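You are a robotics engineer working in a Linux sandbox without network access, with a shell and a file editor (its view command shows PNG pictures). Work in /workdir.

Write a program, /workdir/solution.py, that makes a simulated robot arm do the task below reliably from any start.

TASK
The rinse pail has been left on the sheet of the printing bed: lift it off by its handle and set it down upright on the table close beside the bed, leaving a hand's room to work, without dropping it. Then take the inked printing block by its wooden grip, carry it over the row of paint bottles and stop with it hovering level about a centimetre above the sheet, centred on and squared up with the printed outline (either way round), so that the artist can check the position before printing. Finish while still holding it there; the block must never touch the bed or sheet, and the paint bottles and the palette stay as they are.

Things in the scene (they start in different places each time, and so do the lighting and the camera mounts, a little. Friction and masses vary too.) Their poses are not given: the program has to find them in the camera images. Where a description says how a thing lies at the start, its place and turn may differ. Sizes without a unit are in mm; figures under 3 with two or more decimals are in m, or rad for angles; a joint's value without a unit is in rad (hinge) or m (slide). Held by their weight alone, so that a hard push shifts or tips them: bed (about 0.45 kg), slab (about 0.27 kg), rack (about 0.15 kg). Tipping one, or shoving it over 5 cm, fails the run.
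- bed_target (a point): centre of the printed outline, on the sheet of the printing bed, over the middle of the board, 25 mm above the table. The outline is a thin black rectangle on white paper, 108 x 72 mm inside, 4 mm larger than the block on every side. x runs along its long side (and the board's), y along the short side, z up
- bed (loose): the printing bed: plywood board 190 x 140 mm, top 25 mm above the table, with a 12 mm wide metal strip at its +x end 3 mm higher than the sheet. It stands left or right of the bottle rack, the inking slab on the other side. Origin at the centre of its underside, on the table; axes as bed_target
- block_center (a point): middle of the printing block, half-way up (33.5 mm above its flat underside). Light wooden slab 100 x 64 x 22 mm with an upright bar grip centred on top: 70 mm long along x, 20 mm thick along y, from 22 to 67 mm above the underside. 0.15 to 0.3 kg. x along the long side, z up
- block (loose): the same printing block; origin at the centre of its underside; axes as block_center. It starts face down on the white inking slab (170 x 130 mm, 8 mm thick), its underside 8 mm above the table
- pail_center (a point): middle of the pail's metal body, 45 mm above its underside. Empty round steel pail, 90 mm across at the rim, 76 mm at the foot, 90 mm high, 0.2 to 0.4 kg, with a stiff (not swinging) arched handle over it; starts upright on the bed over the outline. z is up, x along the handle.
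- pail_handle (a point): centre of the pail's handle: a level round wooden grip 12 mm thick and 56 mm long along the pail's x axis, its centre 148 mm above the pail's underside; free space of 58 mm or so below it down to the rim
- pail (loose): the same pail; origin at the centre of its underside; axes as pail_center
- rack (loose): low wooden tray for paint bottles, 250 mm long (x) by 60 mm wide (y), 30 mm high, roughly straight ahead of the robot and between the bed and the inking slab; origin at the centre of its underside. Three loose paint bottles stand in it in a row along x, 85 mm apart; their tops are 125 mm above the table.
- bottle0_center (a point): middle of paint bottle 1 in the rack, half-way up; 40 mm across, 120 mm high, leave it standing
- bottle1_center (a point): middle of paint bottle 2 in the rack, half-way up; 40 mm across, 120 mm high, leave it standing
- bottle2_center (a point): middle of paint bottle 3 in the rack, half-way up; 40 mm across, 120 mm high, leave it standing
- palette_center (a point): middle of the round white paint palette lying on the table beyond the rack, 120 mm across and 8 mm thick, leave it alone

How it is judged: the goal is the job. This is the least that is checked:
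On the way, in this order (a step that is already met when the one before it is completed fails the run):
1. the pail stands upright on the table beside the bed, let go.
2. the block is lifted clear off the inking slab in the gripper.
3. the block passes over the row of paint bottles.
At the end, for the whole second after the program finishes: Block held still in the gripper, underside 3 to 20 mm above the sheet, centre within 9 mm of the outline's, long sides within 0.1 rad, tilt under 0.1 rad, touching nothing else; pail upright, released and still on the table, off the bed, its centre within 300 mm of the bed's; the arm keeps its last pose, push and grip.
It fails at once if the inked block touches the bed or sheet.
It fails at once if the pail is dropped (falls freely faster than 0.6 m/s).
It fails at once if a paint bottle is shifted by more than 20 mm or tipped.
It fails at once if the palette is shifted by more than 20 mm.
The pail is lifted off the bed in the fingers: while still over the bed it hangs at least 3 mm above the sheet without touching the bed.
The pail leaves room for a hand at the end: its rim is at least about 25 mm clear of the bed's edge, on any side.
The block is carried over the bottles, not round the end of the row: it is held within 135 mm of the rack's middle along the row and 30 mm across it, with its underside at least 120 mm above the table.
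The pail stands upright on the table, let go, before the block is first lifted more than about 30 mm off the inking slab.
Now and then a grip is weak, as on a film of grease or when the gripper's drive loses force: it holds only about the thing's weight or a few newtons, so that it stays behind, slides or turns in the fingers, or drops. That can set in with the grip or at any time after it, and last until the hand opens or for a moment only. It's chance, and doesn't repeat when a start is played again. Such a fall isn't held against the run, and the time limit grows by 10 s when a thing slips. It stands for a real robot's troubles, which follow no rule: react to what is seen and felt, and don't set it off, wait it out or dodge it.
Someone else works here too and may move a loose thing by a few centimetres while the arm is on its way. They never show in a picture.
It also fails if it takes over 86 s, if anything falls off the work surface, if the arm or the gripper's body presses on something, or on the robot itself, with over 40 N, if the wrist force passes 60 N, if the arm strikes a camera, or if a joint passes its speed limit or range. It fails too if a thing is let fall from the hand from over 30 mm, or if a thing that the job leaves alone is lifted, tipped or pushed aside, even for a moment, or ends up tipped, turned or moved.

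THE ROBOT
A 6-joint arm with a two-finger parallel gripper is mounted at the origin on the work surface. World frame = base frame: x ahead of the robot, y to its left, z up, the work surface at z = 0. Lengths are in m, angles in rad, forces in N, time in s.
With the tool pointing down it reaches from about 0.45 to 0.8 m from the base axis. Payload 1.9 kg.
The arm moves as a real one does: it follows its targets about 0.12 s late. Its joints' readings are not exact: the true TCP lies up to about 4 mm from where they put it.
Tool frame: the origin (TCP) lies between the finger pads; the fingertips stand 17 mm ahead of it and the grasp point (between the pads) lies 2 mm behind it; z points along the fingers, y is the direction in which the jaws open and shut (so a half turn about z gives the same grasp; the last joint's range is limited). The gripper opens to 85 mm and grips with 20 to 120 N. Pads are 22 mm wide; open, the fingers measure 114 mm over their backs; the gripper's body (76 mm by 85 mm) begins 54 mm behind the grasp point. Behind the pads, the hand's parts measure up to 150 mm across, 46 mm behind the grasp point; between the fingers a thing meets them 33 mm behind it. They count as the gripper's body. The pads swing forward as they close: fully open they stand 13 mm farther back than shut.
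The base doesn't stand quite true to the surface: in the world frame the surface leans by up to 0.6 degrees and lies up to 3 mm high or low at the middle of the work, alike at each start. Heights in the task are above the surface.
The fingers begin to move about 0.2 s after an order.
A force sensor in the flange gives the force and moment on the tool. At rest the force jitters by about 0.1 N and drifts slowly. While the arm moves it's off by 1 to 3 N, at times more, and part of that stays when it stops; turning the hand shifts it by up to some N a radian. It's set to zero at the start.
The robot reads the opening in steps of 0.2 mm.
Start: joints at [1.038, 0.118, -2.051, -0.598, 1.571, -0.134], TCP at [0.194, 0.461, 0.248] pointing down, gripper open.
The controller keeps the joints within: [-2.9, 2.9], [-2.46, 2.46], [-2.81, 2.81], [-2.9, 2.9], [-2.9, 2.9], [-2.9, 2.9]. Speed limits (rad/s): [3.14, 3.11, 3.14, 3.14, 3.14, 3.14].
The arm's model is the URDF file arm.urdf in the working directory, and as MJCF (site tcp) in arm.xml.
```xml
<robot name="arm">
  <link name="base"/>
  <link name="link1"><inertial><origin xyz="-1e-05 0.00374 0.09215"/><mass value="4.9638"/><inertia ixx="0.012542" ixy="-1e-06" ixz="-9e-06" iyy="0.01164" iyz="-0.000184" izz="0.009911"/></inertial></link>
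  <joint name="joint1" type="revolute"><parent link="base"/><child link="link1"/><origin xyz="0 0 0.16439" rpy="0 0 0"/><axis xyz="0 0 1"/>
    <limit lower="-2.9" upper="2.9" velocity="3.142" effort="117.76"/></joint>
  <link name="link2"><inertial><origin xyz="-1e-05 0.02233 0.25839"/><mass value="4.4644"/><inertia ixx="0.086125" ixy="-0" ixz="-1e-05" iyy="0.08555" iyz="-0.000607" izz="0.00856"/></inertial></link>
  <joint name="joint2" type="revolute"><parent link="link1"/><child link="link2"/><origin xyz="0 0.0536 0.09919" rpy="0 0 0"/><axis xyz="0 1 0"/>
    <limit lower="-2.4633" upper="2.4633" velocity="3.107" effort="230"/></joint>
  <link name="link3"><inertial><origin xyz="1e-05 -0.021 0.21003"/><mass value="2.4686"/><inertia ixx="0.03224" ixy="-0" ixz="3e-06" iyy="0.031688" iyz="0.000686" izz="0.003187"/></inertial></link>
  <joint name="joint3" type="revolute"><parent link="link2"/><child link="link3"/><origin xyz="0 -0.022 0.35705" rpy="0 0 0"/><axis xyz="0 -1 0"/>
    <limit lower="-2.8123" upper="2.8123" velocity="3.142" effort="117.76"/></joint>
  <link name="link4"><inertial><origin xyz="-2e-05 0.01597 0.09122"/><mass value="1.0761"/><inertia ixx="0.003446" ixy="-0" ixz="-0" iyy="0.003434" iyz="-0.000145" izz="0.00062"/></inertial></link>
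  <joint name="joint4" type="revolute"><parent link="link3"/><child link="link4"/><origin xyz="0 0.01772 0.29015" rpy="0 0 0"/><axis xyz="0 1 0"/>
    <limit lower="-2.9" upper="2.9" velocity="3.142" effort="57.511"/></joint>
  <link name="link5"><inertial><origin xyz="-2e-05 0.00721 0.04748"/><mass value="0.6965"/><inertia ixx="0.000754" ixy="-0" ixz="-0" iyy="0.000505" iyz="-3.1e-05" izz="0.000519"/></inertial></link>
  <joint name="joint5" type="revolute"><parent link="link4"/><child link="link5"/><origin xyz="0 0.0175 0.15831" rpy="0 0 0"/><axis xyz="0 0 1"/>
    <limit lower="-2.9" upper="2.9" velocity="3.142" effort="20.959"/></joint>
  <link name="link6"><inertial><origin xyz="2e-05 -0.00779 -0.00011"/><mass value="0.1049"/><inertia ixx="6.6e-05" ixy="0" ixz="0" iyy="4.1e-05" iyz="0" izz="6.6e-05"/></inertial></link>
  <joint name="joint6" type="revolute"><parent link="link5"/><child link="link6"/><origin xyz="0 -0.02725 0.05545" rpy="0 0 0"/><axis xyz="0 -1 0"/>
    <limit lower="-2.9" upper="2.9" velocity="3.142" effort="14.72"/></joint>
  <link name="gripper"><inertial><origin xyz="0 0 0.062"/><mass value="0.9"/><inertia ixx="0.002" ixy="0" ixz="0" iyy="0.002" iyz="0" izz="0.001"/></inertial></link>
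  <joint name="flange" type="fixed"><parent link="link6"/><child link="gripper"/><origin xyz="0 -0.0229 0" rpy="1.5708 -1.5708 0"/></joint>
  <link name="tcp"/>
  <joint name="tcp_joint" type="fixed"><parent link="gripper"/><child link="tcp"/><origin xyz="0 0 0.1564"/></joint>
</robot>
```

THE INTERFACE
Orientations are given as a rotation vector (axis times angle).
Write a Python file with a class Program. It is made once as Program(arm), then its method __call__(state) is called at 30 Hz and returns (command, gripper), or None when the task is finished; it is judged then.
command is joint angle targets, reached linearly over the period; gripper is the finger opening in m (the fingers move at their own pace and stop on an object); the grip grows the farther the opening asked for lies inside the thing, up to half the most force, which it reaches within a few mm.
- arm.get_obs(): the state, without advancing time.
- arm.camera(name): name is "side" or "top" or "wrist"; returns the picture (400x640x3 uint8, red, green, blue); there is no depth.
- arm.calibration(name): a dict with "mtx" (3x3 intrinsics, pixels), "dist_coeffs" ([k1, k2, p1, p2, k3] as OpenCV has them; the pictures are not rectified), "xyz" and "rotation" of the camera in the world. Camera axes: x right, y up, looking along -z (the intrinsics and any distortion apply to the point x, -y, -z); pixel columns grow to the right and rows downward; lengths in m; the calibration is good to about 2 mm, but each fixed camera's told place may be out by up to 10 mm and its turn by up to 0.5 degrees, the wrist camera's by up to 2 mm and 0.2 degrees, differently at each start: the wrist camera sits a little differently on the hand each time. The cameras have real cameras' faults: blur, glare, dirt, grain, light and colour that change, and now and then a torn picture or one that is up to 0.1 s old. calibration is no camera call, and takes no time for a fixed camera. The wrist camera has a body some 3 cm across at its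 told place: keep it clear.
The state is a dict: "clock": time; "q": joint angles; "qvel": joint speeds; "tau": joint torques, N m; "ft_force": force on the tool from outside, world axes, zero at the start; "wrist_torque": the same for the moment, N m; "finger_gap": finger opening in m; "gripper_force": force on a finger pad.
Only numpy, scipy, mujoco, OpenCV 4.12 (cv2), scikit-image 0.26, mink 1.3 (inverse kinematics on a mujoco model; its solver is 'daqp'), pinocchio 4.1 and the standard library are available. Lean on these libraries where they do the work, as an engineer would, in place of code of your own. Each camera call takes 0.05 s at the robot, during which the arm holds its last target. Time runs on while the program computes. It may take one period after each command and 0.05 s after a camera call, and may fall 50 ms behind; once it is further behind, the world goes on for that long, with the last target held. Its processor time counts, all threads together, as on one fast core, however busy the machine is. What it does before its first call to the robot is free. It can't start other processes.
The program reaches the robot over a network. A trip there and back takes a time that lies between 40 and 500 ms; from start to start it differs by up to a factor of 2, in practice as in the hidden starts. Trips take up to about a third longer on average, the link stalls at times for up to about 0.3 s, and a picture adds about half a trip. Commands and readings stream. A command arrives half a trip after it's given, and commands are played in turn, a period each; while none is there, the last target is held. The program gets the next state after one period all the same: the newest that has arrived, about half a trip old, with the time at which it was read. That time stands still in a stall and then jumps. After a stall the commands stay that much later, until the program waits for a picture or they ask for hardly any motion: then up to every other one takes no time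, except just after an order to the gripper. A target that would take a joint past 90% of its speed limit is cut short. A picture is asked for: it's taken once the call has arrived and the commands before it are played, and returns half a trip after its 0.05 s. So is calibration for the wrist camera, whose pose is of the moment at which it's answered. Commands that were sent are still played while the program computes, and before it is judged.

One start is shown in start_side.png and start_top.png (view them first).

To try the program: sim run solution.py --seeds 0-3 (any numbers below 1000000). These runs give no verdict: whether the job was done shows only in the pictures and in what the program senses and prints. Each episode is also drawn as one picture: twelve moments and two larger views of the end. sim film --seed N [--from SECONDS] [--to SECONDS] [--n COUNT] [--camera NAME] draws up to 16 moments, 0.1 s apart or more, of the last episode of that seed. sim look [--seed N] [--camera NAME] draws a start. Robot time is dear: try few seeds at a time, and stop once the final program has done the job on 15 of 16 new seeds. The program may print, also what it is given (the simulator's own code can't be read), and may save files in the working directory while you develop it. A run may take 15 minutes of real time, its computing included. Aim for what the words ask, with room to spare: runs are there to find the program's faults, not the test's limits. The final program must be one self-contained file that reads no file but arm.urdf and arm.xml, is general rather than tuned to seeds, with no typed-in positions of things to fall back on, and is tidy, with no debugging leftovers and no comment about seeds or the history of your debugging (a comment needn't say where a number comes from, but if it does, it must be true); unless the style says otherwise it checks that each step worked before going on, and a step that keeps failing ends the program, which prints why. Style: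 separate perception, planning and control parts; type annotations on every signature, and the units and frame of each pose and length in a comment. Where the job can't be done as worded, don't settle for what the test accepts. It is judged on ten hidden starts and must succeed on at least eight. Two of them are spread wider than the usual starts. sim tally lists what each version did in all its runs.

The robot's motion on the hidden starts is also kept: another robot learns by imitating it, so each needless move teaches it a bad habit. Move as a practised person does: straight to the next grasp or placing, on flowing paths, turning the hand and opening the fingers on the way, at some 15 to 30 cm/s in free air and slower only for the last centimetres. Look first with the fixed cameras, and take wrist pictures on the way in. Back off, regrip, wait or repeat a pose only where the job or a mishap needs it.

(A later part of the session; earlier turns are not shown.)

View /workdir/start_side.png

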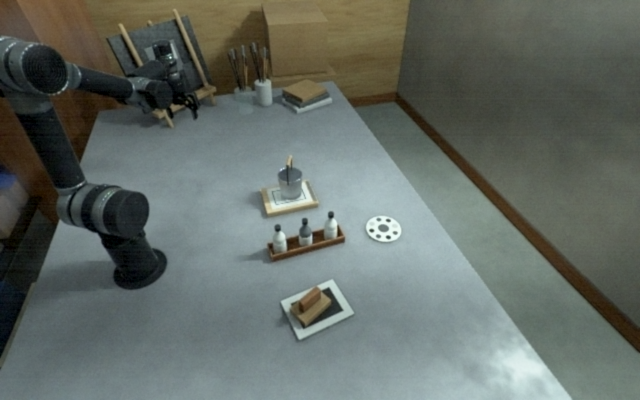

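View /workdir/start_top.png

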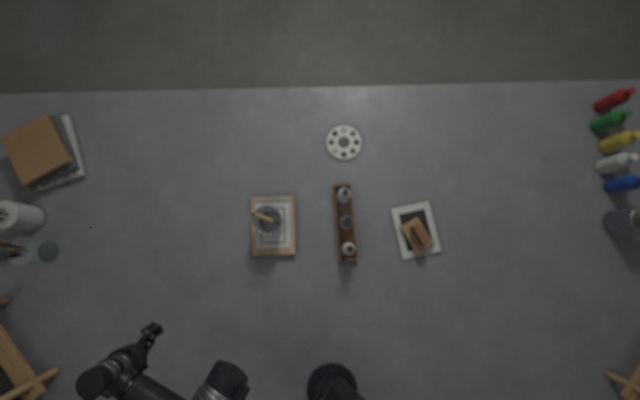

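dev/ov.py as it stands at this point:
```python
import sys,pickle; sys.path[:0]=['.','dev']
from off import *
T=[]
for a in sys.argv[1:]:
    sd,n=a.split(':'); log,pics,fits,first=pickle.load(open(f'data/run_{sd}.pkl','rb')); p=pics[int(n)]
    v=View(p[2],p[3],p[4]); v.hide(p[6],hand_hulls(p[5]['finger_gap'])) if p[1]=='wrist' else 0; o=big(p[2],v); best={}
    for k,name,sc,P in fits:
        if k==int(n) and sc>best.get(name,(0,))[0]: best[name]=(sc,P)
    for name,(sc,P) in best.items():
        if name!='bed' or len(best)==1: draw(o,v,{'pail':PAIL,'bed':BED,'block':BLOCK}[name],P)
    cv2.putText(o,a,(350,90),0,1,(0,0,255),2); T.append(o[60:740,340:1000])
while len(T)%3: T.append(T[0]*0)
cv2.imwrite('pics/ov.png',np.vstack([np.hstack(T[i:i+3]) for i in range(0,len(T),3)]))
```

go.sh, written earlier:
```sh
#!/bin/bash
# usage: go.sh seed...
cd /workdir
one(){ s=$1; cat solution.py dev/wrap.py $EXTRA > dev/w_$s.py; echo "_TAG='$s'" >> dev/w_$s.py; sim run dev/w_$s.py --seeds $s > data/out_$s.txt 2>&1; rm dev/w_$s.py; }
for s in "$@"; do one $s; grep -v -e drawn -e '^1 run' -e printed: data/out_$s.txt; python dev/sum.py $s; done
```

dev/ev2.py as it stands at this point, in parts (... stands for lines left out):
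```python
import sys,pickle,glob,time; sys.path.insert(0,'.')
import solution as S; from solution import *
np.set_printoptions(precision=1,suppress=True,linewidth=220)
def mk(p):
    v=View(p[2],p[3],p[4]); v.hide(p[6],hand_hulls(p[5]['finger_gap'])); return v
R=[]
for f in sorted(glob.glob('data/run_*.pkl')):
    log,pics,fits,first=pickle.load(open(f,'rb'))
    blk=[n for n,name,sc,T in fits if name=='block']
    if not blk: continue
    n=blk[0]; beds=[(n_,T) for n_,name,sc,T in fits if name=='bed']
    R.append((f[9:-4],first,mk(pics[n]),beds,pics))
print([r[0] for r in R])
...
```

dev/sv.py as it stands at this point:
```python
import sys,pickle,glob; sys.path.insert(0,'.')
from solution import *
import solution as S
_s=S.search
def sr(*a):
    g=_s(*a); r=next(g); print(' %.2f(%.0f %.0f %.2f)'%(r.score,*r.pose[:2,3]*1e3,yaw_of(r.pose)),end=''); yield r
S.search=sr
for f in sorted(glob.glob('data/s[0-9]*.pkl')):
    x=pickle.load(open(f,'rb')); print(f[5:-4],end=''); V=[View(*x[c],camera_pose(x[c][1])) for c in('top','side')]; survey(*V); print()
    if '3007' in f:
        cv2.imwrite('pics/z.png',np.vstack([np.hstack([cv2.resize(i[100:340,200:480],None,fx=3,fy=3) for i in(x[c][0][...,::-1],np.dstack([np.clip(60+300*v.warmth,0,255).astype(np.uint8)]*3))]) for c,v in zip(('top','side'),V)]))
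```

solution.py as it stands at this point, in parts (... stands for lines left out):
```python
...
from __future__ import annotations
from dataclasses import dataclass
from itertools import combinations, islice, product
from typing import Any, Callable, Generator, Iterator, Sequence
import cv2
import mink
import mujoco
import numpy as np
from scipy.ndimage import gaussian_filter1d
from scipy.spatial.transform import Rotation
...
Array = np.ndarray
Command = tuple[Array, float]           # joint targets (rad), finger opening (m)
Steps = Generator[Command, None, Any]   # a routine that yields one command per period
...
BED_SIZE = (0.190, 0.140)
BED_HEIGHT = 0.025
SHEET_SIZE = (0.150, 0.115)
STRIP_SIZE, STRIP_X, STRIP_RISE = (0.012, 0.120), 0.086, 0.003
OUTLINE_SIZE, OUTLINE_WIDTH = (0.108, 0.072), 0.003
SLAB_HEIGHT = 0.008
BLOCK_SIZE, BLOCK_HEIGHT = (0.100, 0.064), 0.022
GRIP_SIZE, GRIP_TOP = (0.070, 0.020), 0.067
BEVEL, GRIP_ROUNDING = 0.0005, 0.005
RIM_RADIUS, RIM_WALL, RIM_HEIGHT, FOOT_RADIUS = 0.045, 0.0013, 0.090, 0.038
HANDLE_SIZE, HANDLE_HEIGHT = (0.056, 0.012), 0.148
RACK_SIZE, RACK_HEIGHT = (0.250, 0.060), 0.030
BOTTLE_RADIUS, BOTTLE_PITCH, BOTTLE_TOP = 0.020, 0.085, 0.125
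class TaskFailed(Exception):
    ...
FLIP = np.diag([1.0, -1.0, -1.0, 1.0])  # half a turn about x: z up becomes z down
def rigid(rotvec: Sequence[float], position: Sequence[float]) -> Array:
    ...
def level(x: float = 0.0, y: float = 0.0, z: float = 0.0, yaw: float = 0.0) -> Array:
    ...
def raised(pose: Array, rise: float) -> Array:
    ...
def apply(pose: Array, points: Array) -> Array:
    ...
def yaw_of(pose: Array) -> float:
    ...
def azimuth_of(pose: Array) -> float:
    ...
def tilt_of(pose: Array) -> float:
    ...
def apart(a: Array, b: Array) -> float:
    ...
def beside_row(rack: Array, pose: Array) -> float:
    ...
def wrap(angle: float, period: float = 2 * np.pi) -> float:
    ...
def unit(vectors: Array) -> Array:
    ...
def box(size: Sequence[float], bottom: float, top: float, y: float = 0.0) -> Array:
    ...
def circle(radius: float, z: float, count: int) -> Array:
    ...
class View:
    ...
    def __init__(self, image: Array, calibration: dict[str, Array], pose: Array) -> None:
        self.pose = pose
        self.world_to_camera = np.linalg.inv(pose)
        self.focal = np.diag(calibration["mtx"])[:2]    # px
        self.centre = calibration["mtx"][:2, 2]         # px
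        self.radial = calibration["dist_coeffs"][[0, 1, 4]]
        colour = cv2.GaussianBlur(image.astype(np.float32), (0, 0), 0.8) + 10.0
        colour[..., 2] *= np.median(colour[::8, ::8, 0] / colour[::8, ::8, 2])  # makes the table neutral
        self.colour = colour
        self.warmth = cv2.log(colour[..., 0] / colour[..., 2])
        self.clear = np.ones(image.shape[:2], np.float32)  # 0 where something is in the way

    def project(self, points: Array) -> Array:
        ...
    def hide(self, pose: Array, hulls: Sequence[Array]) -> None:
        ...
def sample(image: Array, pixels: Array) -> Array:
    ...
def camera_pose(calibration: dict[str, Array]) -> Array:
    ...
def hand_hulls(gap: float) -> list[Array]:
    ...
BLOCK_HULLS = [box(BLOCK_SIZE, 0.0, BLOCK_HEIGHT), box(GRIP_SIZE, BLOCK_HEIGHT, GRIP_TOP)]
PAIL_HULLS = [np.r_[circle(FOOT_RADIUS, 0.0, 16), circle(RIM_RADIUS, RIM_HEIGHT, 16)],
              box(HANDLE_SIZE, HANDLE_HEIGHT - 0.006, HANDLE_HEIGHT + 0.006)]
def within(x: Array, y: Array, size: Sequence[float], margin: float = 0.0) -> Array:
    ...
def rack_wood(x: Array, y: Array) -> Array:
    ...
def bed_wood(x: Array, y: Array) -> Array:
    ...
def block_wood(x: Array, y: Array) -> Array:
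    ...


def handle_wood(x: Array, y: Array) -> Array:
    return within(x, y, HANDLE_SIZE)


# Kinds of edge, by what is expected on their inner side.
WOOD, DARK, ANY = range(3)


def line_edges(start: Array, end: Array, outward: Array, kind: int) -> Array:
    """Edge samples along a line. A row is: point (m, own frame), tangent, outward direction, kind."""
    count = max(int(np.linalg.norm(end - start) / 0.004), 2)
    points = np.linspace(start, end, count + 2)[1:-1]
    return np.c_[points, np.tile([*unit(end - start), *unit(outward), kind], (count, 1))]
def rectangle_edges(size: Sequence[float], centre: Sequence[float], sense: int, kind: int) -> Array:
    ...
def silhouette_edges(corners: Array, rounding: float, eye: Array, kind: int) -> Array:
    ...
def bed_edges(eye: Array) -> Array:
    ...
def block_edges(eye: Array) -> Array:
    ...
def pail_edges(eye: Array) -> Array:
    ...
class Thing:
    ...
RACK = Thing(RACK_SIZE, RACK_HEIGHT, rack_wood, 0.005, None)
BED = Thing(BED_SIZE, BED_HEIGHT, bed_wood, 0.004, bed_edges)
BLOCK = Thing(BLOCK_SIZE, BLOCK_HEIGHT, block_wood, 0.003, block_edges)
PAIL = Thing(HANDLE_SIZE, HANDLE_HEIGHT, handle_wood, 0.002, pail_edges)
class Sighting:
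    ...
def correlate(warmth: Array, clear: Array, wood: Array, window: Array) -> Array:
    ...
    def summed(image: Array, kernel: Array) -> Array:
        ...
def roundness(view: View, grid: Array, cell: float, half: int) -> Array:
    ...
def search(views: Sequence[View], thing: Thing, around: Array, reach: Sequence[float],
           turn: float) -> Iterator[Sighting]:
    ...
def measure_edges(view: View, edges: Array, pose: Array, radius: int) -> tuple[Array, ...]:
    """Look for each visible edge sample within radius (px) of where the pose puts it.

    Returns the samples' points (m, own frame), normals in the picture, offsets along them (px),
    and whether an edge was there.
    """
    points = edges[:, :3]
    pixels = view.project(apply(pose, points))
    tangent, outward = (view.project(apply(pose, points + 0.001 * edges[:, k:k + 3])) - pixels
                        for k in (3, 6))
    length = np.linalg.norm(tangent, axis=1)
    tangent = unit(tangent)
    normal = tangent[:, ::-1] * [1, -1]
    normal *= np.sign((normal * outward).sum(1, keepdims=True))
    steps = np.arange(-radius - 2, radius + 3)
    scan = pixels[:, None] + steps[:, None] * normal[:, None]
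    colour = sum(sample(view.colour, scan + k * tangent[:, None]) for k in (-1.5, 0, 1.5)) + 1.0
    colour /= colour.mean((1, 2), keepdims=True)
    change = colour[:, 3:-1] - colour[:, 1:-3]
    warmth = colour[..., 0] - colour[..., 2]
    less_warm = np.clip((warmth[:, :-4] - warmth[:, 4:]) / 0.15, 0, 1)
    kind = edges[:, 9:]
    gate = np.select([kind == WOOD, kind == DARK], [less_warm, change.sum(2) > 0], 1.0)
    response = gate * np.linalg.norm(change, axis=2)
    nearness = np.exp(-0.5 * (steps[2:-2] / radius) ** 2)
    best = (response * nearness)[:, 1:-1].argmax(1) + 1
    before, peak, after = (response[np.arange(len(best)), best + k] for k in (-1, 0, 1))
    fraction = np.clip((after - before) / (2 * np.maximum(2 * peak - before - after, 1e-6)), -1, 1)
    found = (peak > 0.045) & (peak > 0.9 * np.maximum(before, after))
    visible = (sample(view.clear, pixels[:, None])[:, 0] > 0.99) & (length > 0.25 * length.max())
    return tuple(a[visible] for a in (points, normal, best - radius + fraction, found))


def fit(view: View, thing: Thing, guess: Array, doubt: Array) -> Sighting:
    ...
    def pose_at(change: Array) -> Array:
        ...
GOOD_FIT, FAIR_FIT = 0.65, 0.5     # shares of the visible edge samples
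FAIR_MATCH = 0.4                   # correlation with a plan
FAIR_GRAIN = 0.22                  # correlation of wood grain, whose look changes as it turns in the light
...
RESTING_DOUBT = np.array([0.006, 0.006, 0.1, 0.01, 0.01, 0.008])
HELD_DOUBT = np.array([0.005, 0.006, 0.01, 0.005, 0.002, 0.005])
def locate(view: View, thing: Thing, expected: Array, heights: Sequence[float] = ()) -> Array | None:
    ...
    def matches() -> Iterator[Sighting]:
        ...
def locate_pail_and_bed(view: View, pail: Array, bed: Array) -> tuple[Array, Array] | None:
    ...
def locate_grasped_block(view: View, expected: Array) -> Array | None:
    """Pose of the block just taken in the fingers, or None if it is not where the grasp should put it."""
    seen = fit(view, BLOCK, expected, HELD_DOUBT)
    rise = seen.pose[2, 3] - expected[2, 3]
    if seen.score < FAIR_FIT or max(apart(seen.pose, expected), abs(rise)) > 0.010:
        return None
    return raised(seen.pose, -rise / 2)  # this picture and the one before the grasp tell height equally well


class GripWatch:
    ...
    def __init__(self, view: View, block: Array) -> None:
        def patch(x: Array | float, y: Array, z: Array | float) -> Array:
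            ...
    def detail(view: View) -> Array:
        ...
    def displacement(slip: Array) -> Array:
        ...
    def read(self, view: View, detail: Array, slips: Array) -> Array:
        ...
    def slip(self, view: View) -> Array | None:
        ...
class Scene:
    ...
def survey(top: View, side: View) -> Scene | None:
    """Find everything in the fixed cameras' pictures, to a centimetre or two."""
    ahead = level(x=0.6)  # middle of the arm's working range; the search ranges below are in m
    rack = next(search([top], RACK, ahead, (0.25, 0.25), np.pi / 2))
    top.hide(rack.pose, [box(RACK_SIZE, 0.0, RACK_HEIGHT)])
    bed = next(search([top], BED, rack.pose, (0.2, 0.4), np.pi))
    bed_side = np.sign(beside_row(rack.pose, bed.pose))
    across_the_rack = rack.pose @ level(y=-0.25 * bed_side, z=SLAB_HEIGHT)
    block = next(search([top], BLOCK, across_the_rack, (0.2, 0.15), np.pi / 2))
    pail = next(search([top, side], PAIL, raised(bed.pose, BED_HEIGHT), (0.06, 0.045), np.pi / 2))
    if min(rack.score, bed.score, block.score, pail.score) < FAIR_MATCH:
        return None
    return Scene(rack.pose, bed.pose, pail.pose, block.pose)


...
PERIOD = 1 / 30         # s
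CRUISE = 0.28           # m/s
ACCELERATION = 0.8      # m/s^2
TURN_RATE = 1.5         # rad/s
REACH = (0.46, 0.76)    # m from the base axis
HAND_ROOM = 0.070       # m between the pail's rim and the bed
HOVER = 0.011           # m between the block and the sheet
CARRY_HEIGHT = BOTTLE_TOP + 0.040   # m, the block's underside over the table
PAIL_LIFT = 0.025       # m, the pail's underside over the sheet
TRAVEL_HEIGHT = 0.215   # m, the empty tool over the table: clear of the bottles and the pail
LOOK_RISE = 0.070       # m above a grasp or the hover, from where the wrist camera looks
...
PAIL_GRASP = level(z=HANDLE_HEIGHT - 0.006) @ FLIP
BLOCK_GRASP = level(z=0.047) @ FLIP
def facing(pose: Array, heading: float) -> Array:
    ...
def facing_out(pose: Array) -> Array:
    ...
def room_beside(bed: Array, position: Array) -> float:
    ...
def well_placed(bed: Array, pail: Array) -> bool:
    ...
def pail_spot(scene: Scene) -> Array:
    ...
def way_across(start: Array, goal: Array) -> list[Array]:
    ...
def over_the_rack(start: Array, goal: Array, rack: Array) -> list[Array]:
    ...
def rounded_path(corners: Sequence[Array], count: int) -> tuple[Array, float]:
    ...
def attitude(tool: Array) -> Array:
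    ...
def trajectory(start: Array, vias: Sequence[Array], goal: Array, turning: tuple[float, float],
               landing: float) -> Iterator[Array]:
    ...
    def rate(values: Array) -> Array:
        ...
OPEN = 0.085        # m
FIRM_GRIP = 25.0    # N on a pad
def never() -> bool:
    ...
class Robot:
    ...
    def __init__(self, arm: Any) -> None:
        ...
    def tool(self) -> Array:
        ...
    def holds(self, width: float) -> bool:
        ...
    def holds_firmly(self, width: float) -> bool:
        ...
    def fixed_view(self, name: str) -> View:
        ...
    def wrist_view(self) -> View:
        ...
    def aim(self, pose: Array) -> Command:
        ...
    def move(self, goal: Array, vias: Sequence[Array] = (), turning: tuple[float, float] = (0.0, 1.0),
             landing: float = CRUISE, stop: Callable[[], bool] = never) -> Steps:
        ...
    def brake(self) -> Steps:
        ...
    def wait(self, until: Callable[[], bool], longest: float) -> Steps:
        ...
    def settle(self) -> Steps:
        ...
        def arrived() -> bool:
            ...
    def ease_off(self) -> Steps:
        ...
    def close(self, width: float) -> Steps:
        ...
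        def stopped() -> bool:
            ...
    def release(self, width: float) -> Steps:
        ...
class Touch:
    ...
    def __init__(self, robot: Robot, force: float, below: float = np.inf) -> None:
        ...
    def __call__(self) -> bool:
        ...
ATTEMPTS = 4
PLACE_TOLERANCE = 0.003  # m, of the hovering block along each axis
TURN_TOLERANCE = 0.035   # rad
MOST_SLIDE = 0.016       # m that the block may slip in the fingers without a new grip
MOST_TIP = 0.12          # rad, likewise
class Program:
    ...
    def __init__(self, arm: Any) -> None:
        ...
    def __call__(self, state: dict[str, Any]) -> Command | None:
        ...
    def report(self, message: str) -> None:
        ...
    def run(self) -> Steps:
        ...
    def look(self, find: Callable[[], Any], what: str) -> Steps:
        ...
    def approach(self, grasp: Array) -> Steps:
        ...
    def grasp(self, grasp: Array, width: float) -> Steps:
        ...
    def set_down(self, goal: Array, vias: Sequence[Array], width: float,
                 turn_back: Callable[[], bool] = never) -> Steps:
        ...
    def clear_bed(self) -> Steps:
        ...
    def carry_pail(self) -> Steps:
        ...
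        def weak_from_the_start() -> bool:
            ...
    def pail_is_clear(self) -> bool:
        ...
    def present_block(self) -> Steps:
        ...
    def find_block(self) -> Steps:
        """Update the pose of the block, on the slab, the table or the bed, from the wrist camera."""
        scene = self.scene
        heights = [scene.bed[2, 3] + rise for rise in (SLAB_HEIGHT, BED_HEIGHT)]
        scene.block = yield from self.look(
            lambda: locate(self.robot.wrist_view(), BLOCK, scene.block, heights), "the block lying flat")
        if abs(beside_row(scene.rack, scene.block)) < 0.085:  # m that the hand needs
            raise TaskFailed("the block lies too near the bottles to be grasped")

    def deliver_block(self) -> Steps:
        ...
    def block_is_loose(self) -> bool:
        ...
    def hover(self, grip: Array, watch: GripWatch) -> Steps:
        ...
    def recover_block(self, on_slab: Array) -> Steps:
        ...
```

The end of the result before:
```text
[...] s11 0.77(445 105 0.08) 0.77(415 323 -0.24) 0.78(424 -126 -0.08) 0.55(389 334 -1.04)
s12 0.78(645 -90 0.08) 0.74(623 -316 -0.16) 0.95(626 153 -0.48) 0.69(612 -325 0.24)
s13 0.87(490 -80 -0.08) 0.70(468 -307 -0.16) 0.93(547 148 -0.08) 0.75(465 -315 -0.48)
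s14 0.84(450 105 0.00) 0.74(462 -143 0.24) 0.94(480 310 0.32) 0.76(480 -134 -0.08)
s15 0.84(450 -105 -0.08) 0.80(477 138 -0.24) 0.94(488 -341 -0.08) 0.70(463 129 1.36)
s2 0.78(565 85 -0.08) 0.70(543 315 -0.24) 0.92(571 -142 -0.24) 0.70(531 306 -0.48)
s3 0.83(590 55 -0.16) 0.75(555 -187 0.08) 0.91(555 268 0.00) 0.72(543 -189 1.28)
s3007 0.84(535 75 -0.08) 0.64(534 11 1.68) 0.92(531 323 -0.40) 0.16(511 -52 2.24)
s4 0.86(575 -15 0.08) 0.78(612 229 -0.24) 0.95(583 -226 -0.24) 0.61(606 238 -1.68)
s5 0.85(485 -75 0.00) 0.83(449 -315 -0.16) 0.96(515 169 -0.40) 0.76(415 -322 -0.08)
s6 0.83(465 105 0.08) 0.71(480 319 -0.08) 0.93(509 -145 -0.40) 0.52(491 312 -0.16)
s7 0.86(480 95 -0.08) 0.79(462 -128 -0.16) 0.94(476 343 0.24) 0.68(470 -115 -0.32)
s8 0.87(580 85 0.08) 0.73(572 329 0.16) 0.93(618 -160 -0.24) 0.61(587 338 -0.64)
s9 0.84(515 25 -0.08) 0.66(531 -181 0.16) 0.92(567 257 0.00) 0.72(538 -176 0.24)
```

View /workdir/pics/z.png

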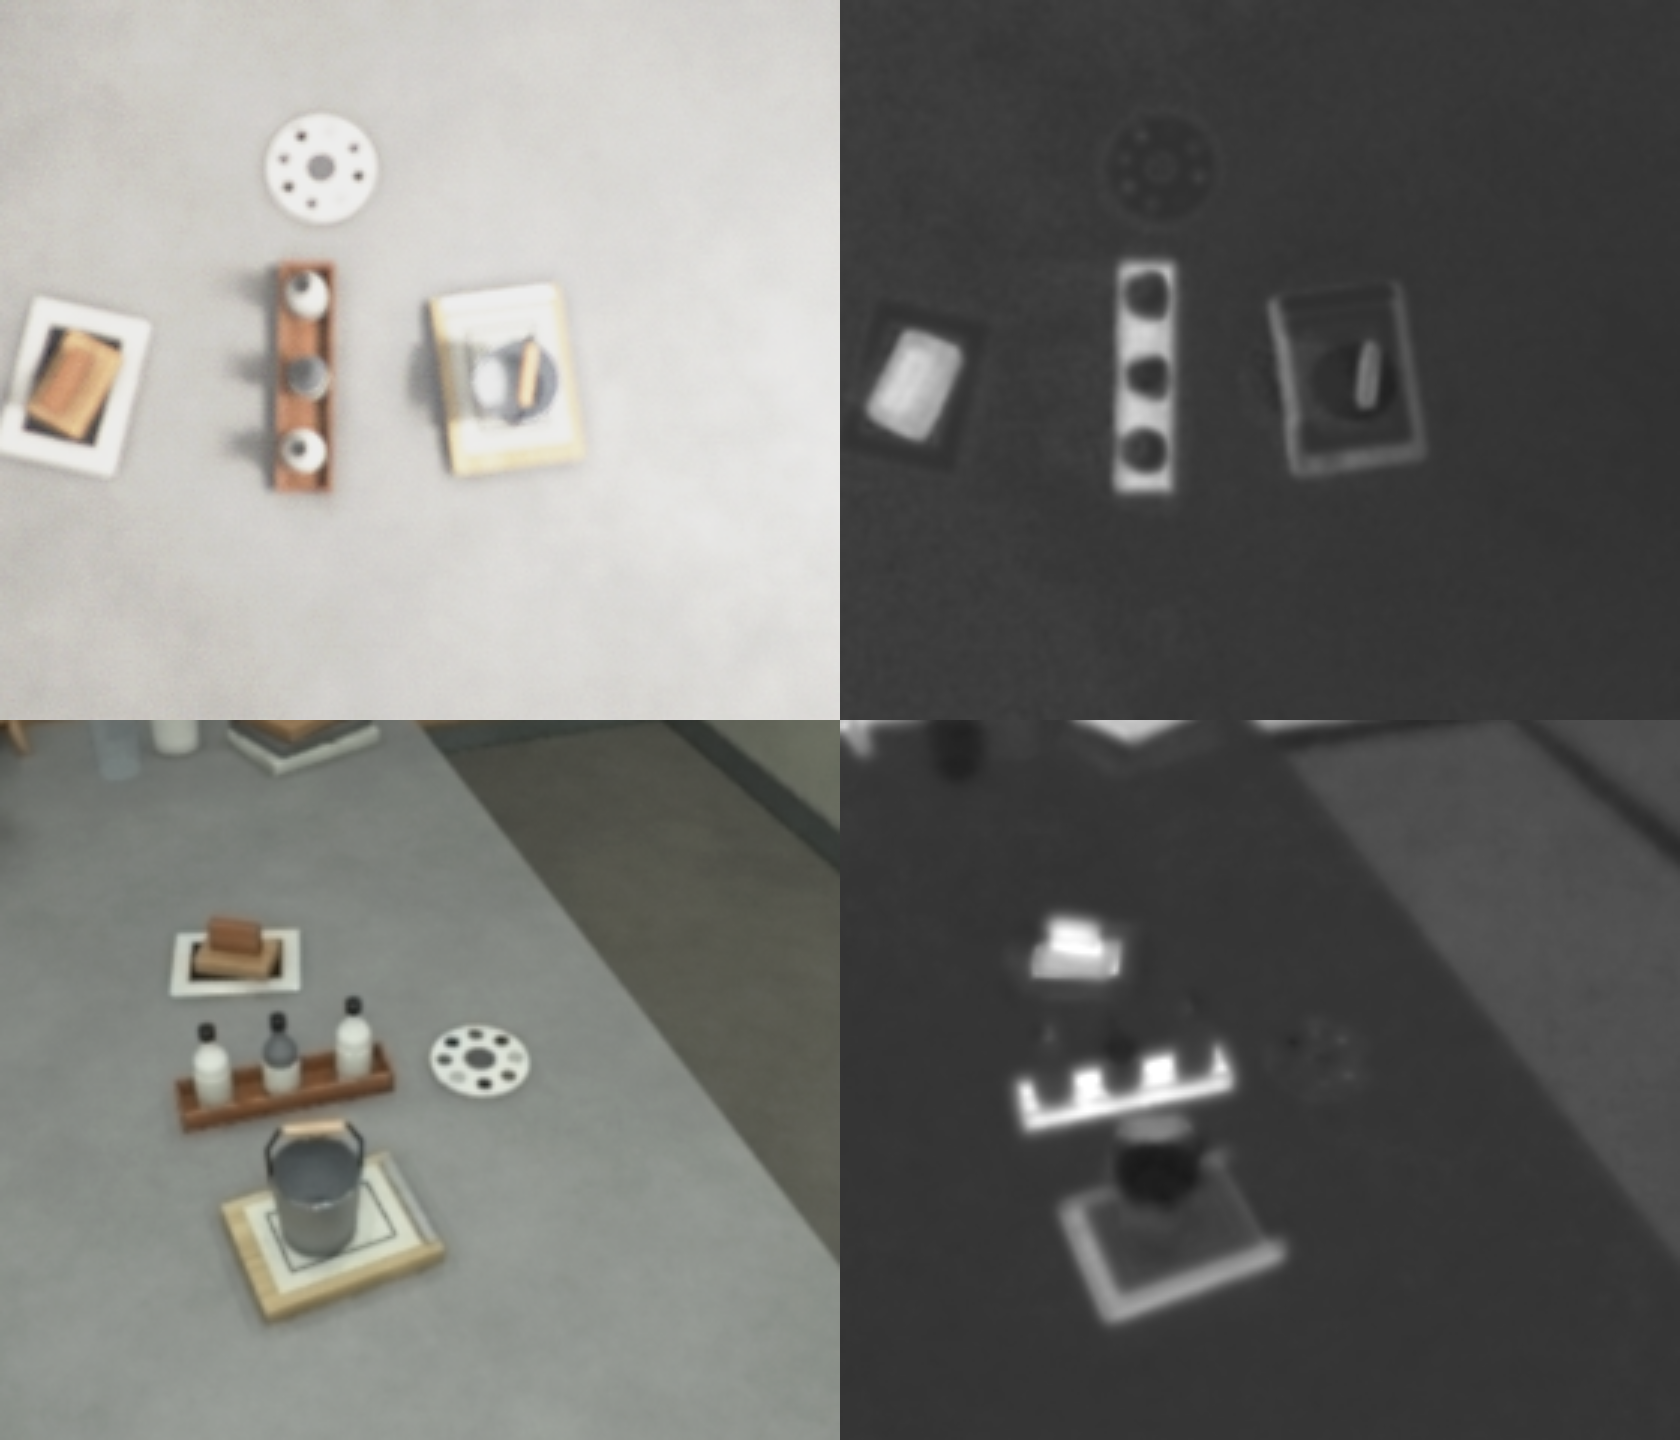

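```bash
cd /workdir; python dev/ov.py 3002:4 3002:5 3002:6 3002:7 3002:8 3002:10; python - <<'E'
import sys,pickle; sys.path.insert(0,'.')
from solution import *
pics=pickle.load(open('data/run_3002.pkl','rb'))[1]
T=[np.hstack([pics[n][2][...,::-1],np.dstack([np.clip(60+300*View(*pics[n][2:5]).warmth,0,255).astype(np.uint8)]*3)]) for n in (4,7)]
cv2.imwrite('pics/z.png',np.vstack(T))
E
```

View /workdir/pics/ov.png

View /workdir/pics/z.png

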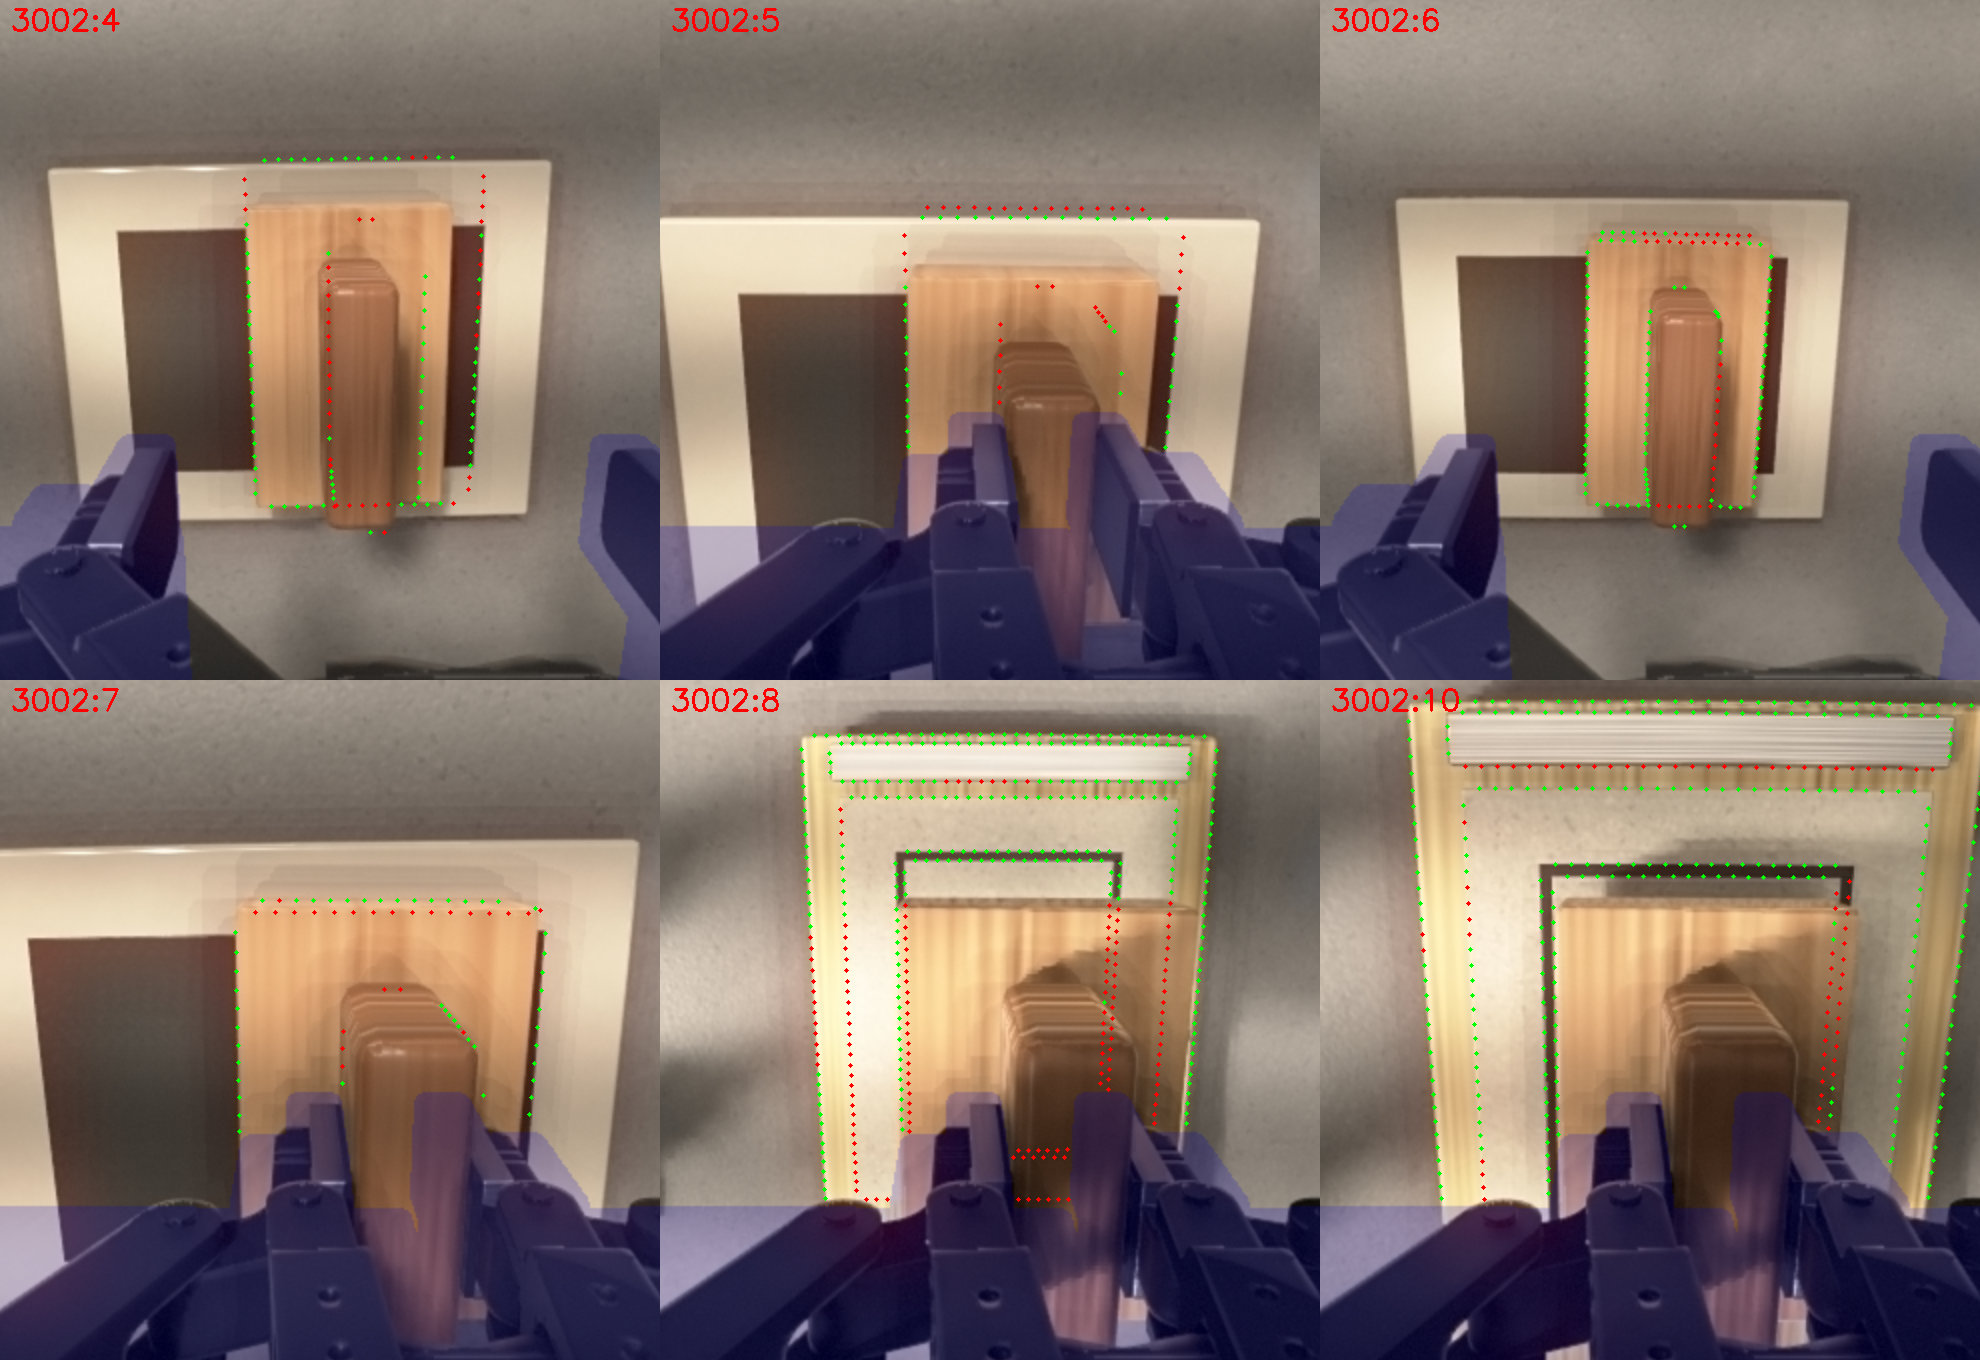

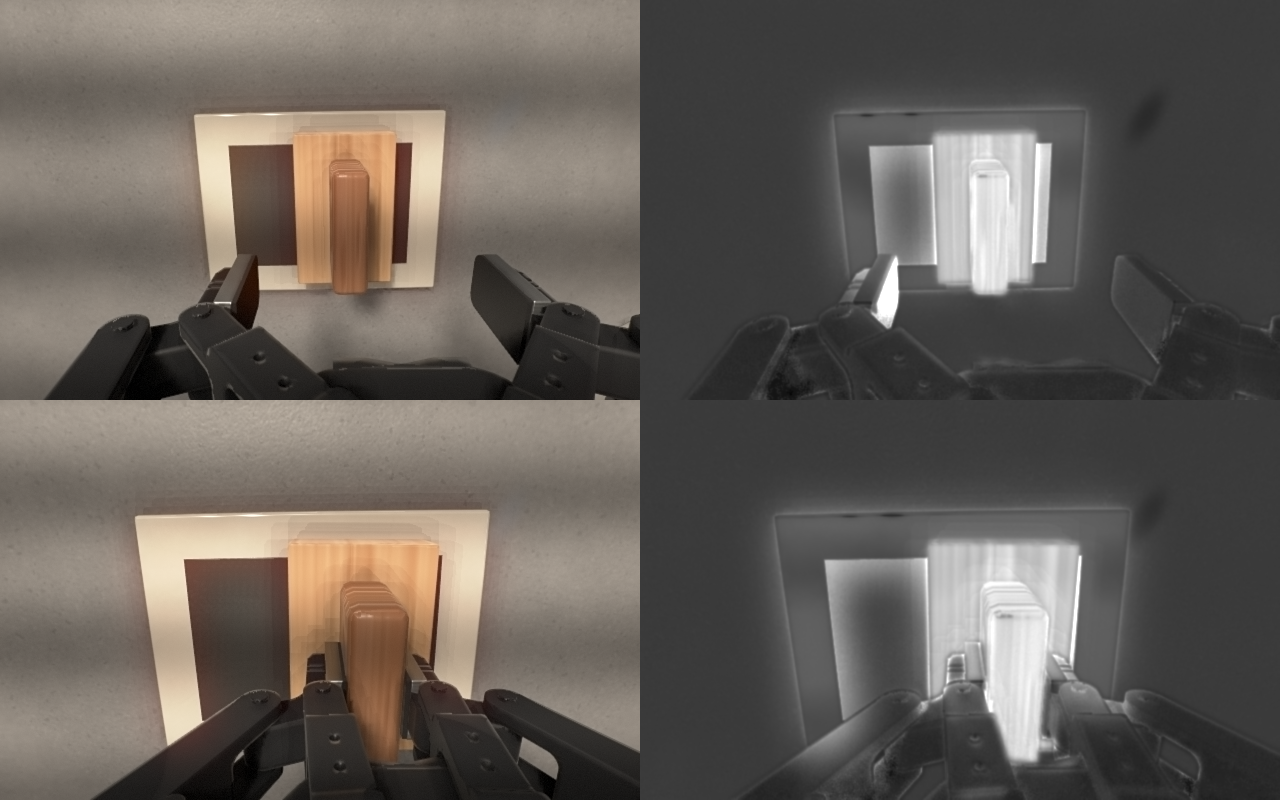

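```bash
cd /workdir; python - <<'E'
exec(open('dev/ed.py').read())
between("    top.hide(rack.pose","    pail = next(search([top, side]",'''    flanks = [rack.pose @ level(y=y) for y in (-0.27, 0.27)]
    beds = [next(search([top], BED, flank, (0.2, 0.13), np.pi)) for flank in flanks]
    blocks = [next(search([top], BLOCK, raised(flank, SLAB_HEIGHT), (0.2, 0.15), np.pi / 2)) for flank in flanks]
    bed, block = max(zip(beds, blocks[::-1]), key=lambda pair: pair[0].score + pair[1].score)
''')
between("        colour[..., 2] *= np.median","        self.clear =",'''        table = np.median(colour[::8, ::8], axis=(0, 1))
        self.colour = colour * (table.mean() / table)  # the table made neutral
        c = self.colour + KO * table.mean()
        self.warmth = cv2.log((KR * c[..., 0] + (1 - KR) * c[..., 1]) / c[..., 2]) * (1 + KO)
''')
rep("warmth = colour[..., 0] - colour[..., 2]","warmth = KR * colour[..., 0] + (1 - KR) * colour[..., 1] - colour[..., 2]")
rep("WOOD, DARK, ANY = range(3)","WOOD, DARK, ANY = range(3)\nKO,KR=0,1")
rep("heights = [scene.bed[2, 3] + rise for rise in (SLAB_HEIGHT, BED_HEIGHT)]","heights = [scene.bed[2, 3] + SLAB_HEIGHT]\n        if apart(scene.block, scene.bed) < 0.25:  # m\n            heights.append(scene.bed[2, 3] + BED_HEIGHT)")
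save()
E
cat > dev/ev3.py <<'E'
import sys,pickle,glob,time; sys.path.insert(0,'.')
import solution as S; from solution import *
from multiprocessing import Pool
np.set_printoptions(precision=2,suppress=True,linewidth=220)
def mk(p):
    v=View(p[2],p[3],p[4]); v.hide(p[6],hand_hulls(p[5]['finger_gap'])); return v
R=[]
for f in sorted(glob.glob('data/run_*.pkl')):
    log,pics,fits,first=pickle.load(open(f,'rb'))
    blk=[n for n,name,sc,T in fits if name=='block']
    if not blk: continue
    n=blk[0]; beds=[(n_,T) for n_,name,sc,T in fits if name=='bed']
    if '3002' in f: n=6
    R.append((f[9:-4],first,n,beds,pics))
    if '3002' in f: R.append(('3002b',first,4,beds,pics))
ST=[pickle.load(open(f,'rb')) for f in glob.glob('data/s[0-9]*.pkl')]
def ev(a):
    S.KO,S.KR=a; O={k:[] for k in('bm','bf','bz','hf','hz','pm','pf','dm','df','top')}
    for name,first,n,beds,pics in R:
        bed=beds[-1][1]; ref=bed[2,3]+.008+.002*np.sign(bed[1,3]); v=mk(pics[n])
        m=next(search([v],BLOCK,raised(first['block'],beds[0][1][2,3]),(.05,.05),.32)); f=fit(v,BLOCK,m.pose,RESTING_DOUBT)
        O['bm'].append(m.score); O['bf'].append(f.score); O['bz'].append((f.pose[2,3]-ref)*1e3)
        ph=pics[n+1]
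        if ph[6][2,3]<.065:
            h=fit(mk(ph),BLOCK,level(*ph[6][:2,3],f.pose[2,3],yaw_of(ph[6])),HELD_DOUBT); O['hf'].append(h.score); O['hz'].append((h.pose[2,3]-ref)*1e3)
        v=mk(pics[2]); m=next(search([v],PAIL,first['pail'],(.05,.05),.32)); O['pm'].append(m.score); O['pf'].append(fit(v,PAIL,m.pose,RESTING_DOUBT).score)
        for k,T in beds[-2:]:
            w=mk(pics[k]); w.hide(pics[k][6]@np.linalg.inv(BLOCK_GRASP),BLOCK_HULLS); mm=next(search([w],BED,bed,(.05,.05),.32)); O['dm'].append(mm.score); O['df'].append(fit(w,BED,mm.pose,RESTING_DOUBT).score)
    sc=[]
    for x in ST:
        V=[View(*x[c],camera_pose(x[c][1])) for c in('top','side')]; s=survey(*V)
        sc.append([0]*4 if s is None else [next(search(V[:1+(t is PAIL)],t,p,(.005,.005),0)).score for t,p in((RACK,s.rack),(BED,s.bed),(BLOCK,s.block),(PAIL,s.pail))])
    return str(a)+' '+' '.join('%s %.2f'%(k,min(O[k])) for k in('bm','bf','hf','pm','pf','dm','df'))+' | '+' '.join('%s %.1f±%.1f max %.1f'%(k,np.mean(O[k]),np.std(O[k]),np.abs(O[k]).max()) for k in('bz','hz'))+' | top min '+str(np.min(sc,0))
for r in Pool(4).map(ev,[(0,1),(1,1),(3,1),(0,.5),(1,.5),(3,.5),(1,.25),(1,0)]): print(r)
E
OMP_NUM_THREADS=1 python dev/ev3.py
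```

```text
(0, 1) bm 0.73 bf 0.35 hf 0.70 pm 0.60 pf 0.60 dm 0.69 df 0.84 | bz 0.1±1.4 max 3.8 hz 1.0±1.3 max 5.9 | top min [0.75 0.62 0.77 0.5 ]
(1, 1) bm 0.73 bf 0.65 hf 0.62 pm 0.59 pf 0.60 dm 0.69 df 0.84 | bz -0.1±1.0 max 2.1 hz 1.0±1.3 max 5.7 | top min [0.74 0.63 0.78 0.5 ]
(3, 1) bm 0.72 bf 0.65 hf 0.62 pm 0.59 pf 0.61 dm 0.69 df 0.84 | bz -0.1±1.1 max 2.1 hz 1.0±1.3 max 5.8 | top min [0.73 0.62 0.78 0.5 ]
(0, 0.5) bm 0.74 bf 0.43 hf 0.57 pm 0.59 pf 0.61 dm 0.76 df 0.60 | bz -0.0±1.3 max 3.2 hz 1.0±1.2 max 5.6 | top min [0.74 0.65 0.76 0.49]
(1, 0.5) bm 0.72 bf 0.65 hf 0.55 pm 0.59 pf 0.61 dm 0.77 df 0.60 | bz -0.2±1.0 max 2.0 hz 1.0±1.2 max 5.6 | top min [0.74 0.65 0.76 0.49]
(3, 0.5) bm 0.71 bf 0.65 hf 0.55 pm 0.58 pf 0.58 dm 0.77 df 0.60 | bz -0.2±1.0 max 2.0 hz 1.0±1.2 max 5.6 | top min [0.73 0.66 0.77 0.49]
(1, 0.25) bm 0.71 bf 0.65 hf 0.58 pm 0.58 pf 0.61 dm 0.81 df 0.60 | bz -0.2±1.0 max 2.0 hz 0.9±1.2 max 5.1 | top min [0.73 0.66 0.75 0.49]
(1, 0) bm 0.69 bf 0.66 hf 0.71 pm 0.57 pf 0.60 dm 0.82 df 0.59 | bz -0.2±1.0 max 2.0 hz 1.0±1.3 max 6.3 | top min [0.69 0.63 0.71 0.49]
```

```bash
cd /workdir; python - <<'E'
exec(open('dev/ed.py').read())
rep("\nKO,KR=0,1","")
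rep("warmth = KR * colour[..., 0] + (1 - KR) * colour[..., 1] - colour[..., 2]","warmth = colour[..., 0] - colour[..., 2]")
between("        c = self.colour + KO","        self.clear =",'''        lifted = self.colour + table.mean()  # so that a faint glow on black does not count as warm
        self.warmth = 2 * cv2.log(lifted[..., 0] / lifted[..., 2])
''')
rep("    return raised(seen.pose, -rise / 2)  # this picture and the one before the grasp tell height equally well","    return raised(seen.pose, -0.7 * rise)  # the picture before the grasp tells the height better than this one")
save()
E
dev/go.sh 3002 3018 3034
cat > dev/gw2.py <<'E'
import sys,pickle,glob; sys.path.insert(0,'.')
from solution import *
np.set_printoptions(precision=2,suppress=True,linewidth=220)
pairs=[]
for f in sorted(glob.glob('data/run_*.pkl')):
    pics=pickle.load(open(f,'rb'))[1]; ref=None
    if any(k in f for k in('run_5.','run_9.','run_11.')): continue
    for p in pics:
        tag,cam,im,cal,pose,st,tool=p[:7]
        if cam!='wrist': continue
        if not .016<st['finger_gap']<.024: ref=None; continue
        v=View(im,cal,pose); v.hide(tool,hand_hulls(st['finger_gap']))
        if ref is None: ref=(v,fit(v,BLOCK,tool@np.linalg.inv(BLOCK_GRASP),HELD_DOUBT).pose,tool); n=0
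        else:
            n+=1
            if n==1 or (n==2 and 'run_7' in f): pairs.append((f[9:-4],ref,v,tool))
L=np.linspace; G=lambda a,s: cv2.GaussianBlur(a,(0,0),s)
slips=np.array(list(product([0.],np.arange(0,.028,.001),L(-.15,.15,11))))
def sh(v): return cv2.log(v.colour[...,1].copy())
def signed(v): s=sh(v); return np.tanh((s-G(s,3))/.05)
def gy(v,t=.1): m=np.tanh(abs(cv2.Sobel(sh(v),-1,0,1))/t); return m-G(m,4)
def gx(v,t=.1): m=np.tanh(abs(cv2.Sobel(sh(v),-1,1,0))/t); return m-G(m,4)
def gm(v,t=.2): s=sh(v); m=np.tanh(np.hypot(cv2.Sobel(s,-1,1,0),cv2.Sobel(s,-1,0,1))/t); return m-G(m,4)
def hue(v): c=v.colour; h=cv2.log(c[...,0]/c[...,1]); return np.tanh((G(h,1)-G(h,5))/.03)
F=dict(signed=signed,gm=gm,gy=gy,gx=gx,hue=hue); SC={k:[] for k in F}
for name,(v0,b,t0),v,tool in pairs:
    w=GripWatch(v0,b)
    for k,fn in F.items(): SC[k].append(w.read(v,fn(v),slips)@w.read(v0,fn(v0),np.zeros((1,3)))[0])
names=[p[0] for p in pairs]; X=[i for i,n in enumerate(names) if n in('2009','3002','3008','3018','3034')]; print([names[i] for i in X])
for combo in (['signed'],['gm'],['gy'],['hue'],['signed','gm'],['signed','hue'],['signed','gm','hue'],['signed','gy','gx','hue']):
    S_=np.mean([SC[k] for k in combo],0); k=S_.argmax(1); A=S_.max(1)
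    M=np.array([a-s[(abs(slips[:,1]-slips[j,1])>.0035)|(abs(slips[:,2]-slips[j,2])>.05)].max() for a,s,j in zip(A,S_,k)])
    print(combo,'cross',A[X],'margin',M[X],'min margin all %.2f'%M.min(),[(n,round(slips[j,1]*1e3),round(float(slips[j,2]),2)) for n,j in zip(names,k) if slips[j,1]>.0015 or abs(slips[j,2])>.01])
E
python dev/gw2.py
```

```text
seed 3002: ran (29.8 s, 1.05 s of it while the program computed)
  peaks (forces smoothed over 0.04 s; joint_speed as a share of its limit): {'wrist_N': 23.68, 'joint_speed': 0.4}
     11.9 s  the pail stands 75 mm from the bed
     17.1 s  the block has slid 7 mm in the fingers
     17.1 s  the block is badly held: putting it back for a new grip
     28.2 s  the block hovers 10.8 mm above the sheet, 0.3 mm and 0.002 rad off the outline
    FITS 2:pail 0.79 (-2 -6 z16.3) 2:bed 0.92 (4 -8 z-5.8) 4:block 0.76 (1 -4 z0.9) 5:held 0.71 [0.9 -1.8 1.0 p0.00] 7:block 0.86 (2 -5 z1.6) 8:held 0.86 [-0.1 -2.0 0.6 p0.00] 9:bed 0.77 (5 -8 z-5.5) 10:bed 0.56 (-34 -7 z-5.2) 10:bed 0.56 (-34 -7 z-5.2) 10:bed 0.85 (5 -9 z-5.3)
seed 3018: ran (20.24 s, 0.95 s of it while the program computed)
  peaks (forces smoothed over 0.04 s; joint_speed as a share of its limit): {'wrist_N': 10.46, 'joint_speed': 0.3}
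     11.7 s  the pail stands 77 mm from the bed
     18.8 s  the block hovers 9.9 mm above the sheet, 1.0 mm and 0.002 rad off the outline
    FITS 2:pail 0.64 (6 7 z18.1) 2:pail 0.68 (5 4 z10.2) 2:bed 0.89 (4 5 z-7.7) 4:block 0.79 (5 6 z-0.8) 5:held 0.80 [-1.7 -0.3 1.1 p0.00] 6:bed 0.94 (5 4 z-10.6) 7:bed 0.84 (5 4 z-7.1) 8:bed 0.83 (5 4 z-7.1)
seed 3034: ran (20.16 s, 0.8 s of it while the program computed)
  peaks (forces smoothed over 0.04 s; joint_speed as a share of its limit): {'wrist_N': 10.57, 'joint_speed': 0.36}
     12.1 s  the pail stands 78 mm from the bed
     18.7 s  the block hovers 10.4 mm above the sheet, 1.1 mm and 0.001 rad off the outline
    FITS 2:pail 0.92 (5 12 z13.3) 2:bed 0.96 (7 7 z-5.0) 4:block 0.70 (14 7 z2.5) 5:held 0.90 [-0.0 -2.1 0.2 p0.00] 6:bed 0.99 (9 4 z-5.2) 7:bed 0.95 (9 4 z-4.6)
['2009', '2009', '3002', '3002', '3008', '3018', '3034']
['signed'] cross [0.32 0.79 0.38 0.79 0.55 0.66 0.38] margin [0.14 0.34 0.03 0.29 0.22 0.17 0.12] min margin all 0.03 [('2000', 4, -0.03), ('3002', 7, -0.12), ('7', 2, 0.0), ('7', 5, 0.0)]
['gm'] cross [0.23 0.76 0.38 0.69 0.26 0.4  0.42] margin [0.01 0.34 0.22 0.39 0.1  0.08 0.09] min margin all 0.01 [('2000', 3, 0.0), ('2009', 4, -0.15), ('7', 2, 0.0), ('7', 5, 0.0)]
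['gy'] cross [0.41 0.77 0.39 0.47 0.46 0.45 0.25] margin [0.1  0.42 0.18 0.27 0.19 0.15 0.08] min margin all 0.01 [('2000', 3, -0.03), ('2006', 3, 0.03), ('3018', 2, 0.03), ('7', 2, 0.0), ('7', 5, 0.0)]
['hue'] cross [0.78 0.97 0.53 0.75 0.78 0.85 0.72] margin [0.16 0.16 0.06 0.22 0.11 0.11 0.07] min margin all 0.06 [('2000', 0, -0.03), ('3002', 5, -0.06), ('3008', 1, -0.03), ('7', 2, 0.0), ('7', 5, 0.0)]
['signed', 'gm'] cross [0.25 0.77 0.28 0.74 0.4  0.53 0.4 ] margin [0.09 0.35 0.03 0.42 0.19 0.12 0.13] min margin all 0.03 [('2000', 4, -0.03), ('7', 2, 0.0), ('7', 5, 0.0)]
['signed', 'hue'] cross [0.55 0.88 0.4  0.77 0.66 0.76 0.55] margin [0.17 0.27 0.03 0.25 0.15 0.14 0.12] min margin all 0.03 [('2000', 3, -0.03), ('3002', 7, -0.12), ('7', 2, 0.0), ('7', 5, 0.0)]
['signed', 'gm', 'hue'] cross [0.43 0.84 0.33 0.74 0.53 0.64 0.51] margin [0.13 0.29 0.02 0.35 0.16 0.12 0.13] min margin all 0.02 [('2000', 3, -0.03), ('3002', 2, -0.03), ('7', 2, 0.0), ('7', 5, 0.0)]
['signed', 'gy', 'gx', 'hue'] cross [0.42 0.81 0.33 0.66 0.47 0.53 0.42] margin [0.16 0.3  0.09 0.31 0.18 0.12 0.13] min margin all 0.09 [('2000', 3, -0.03), ('7', 2, 0.0), ('7', 5, 0.0)]
```

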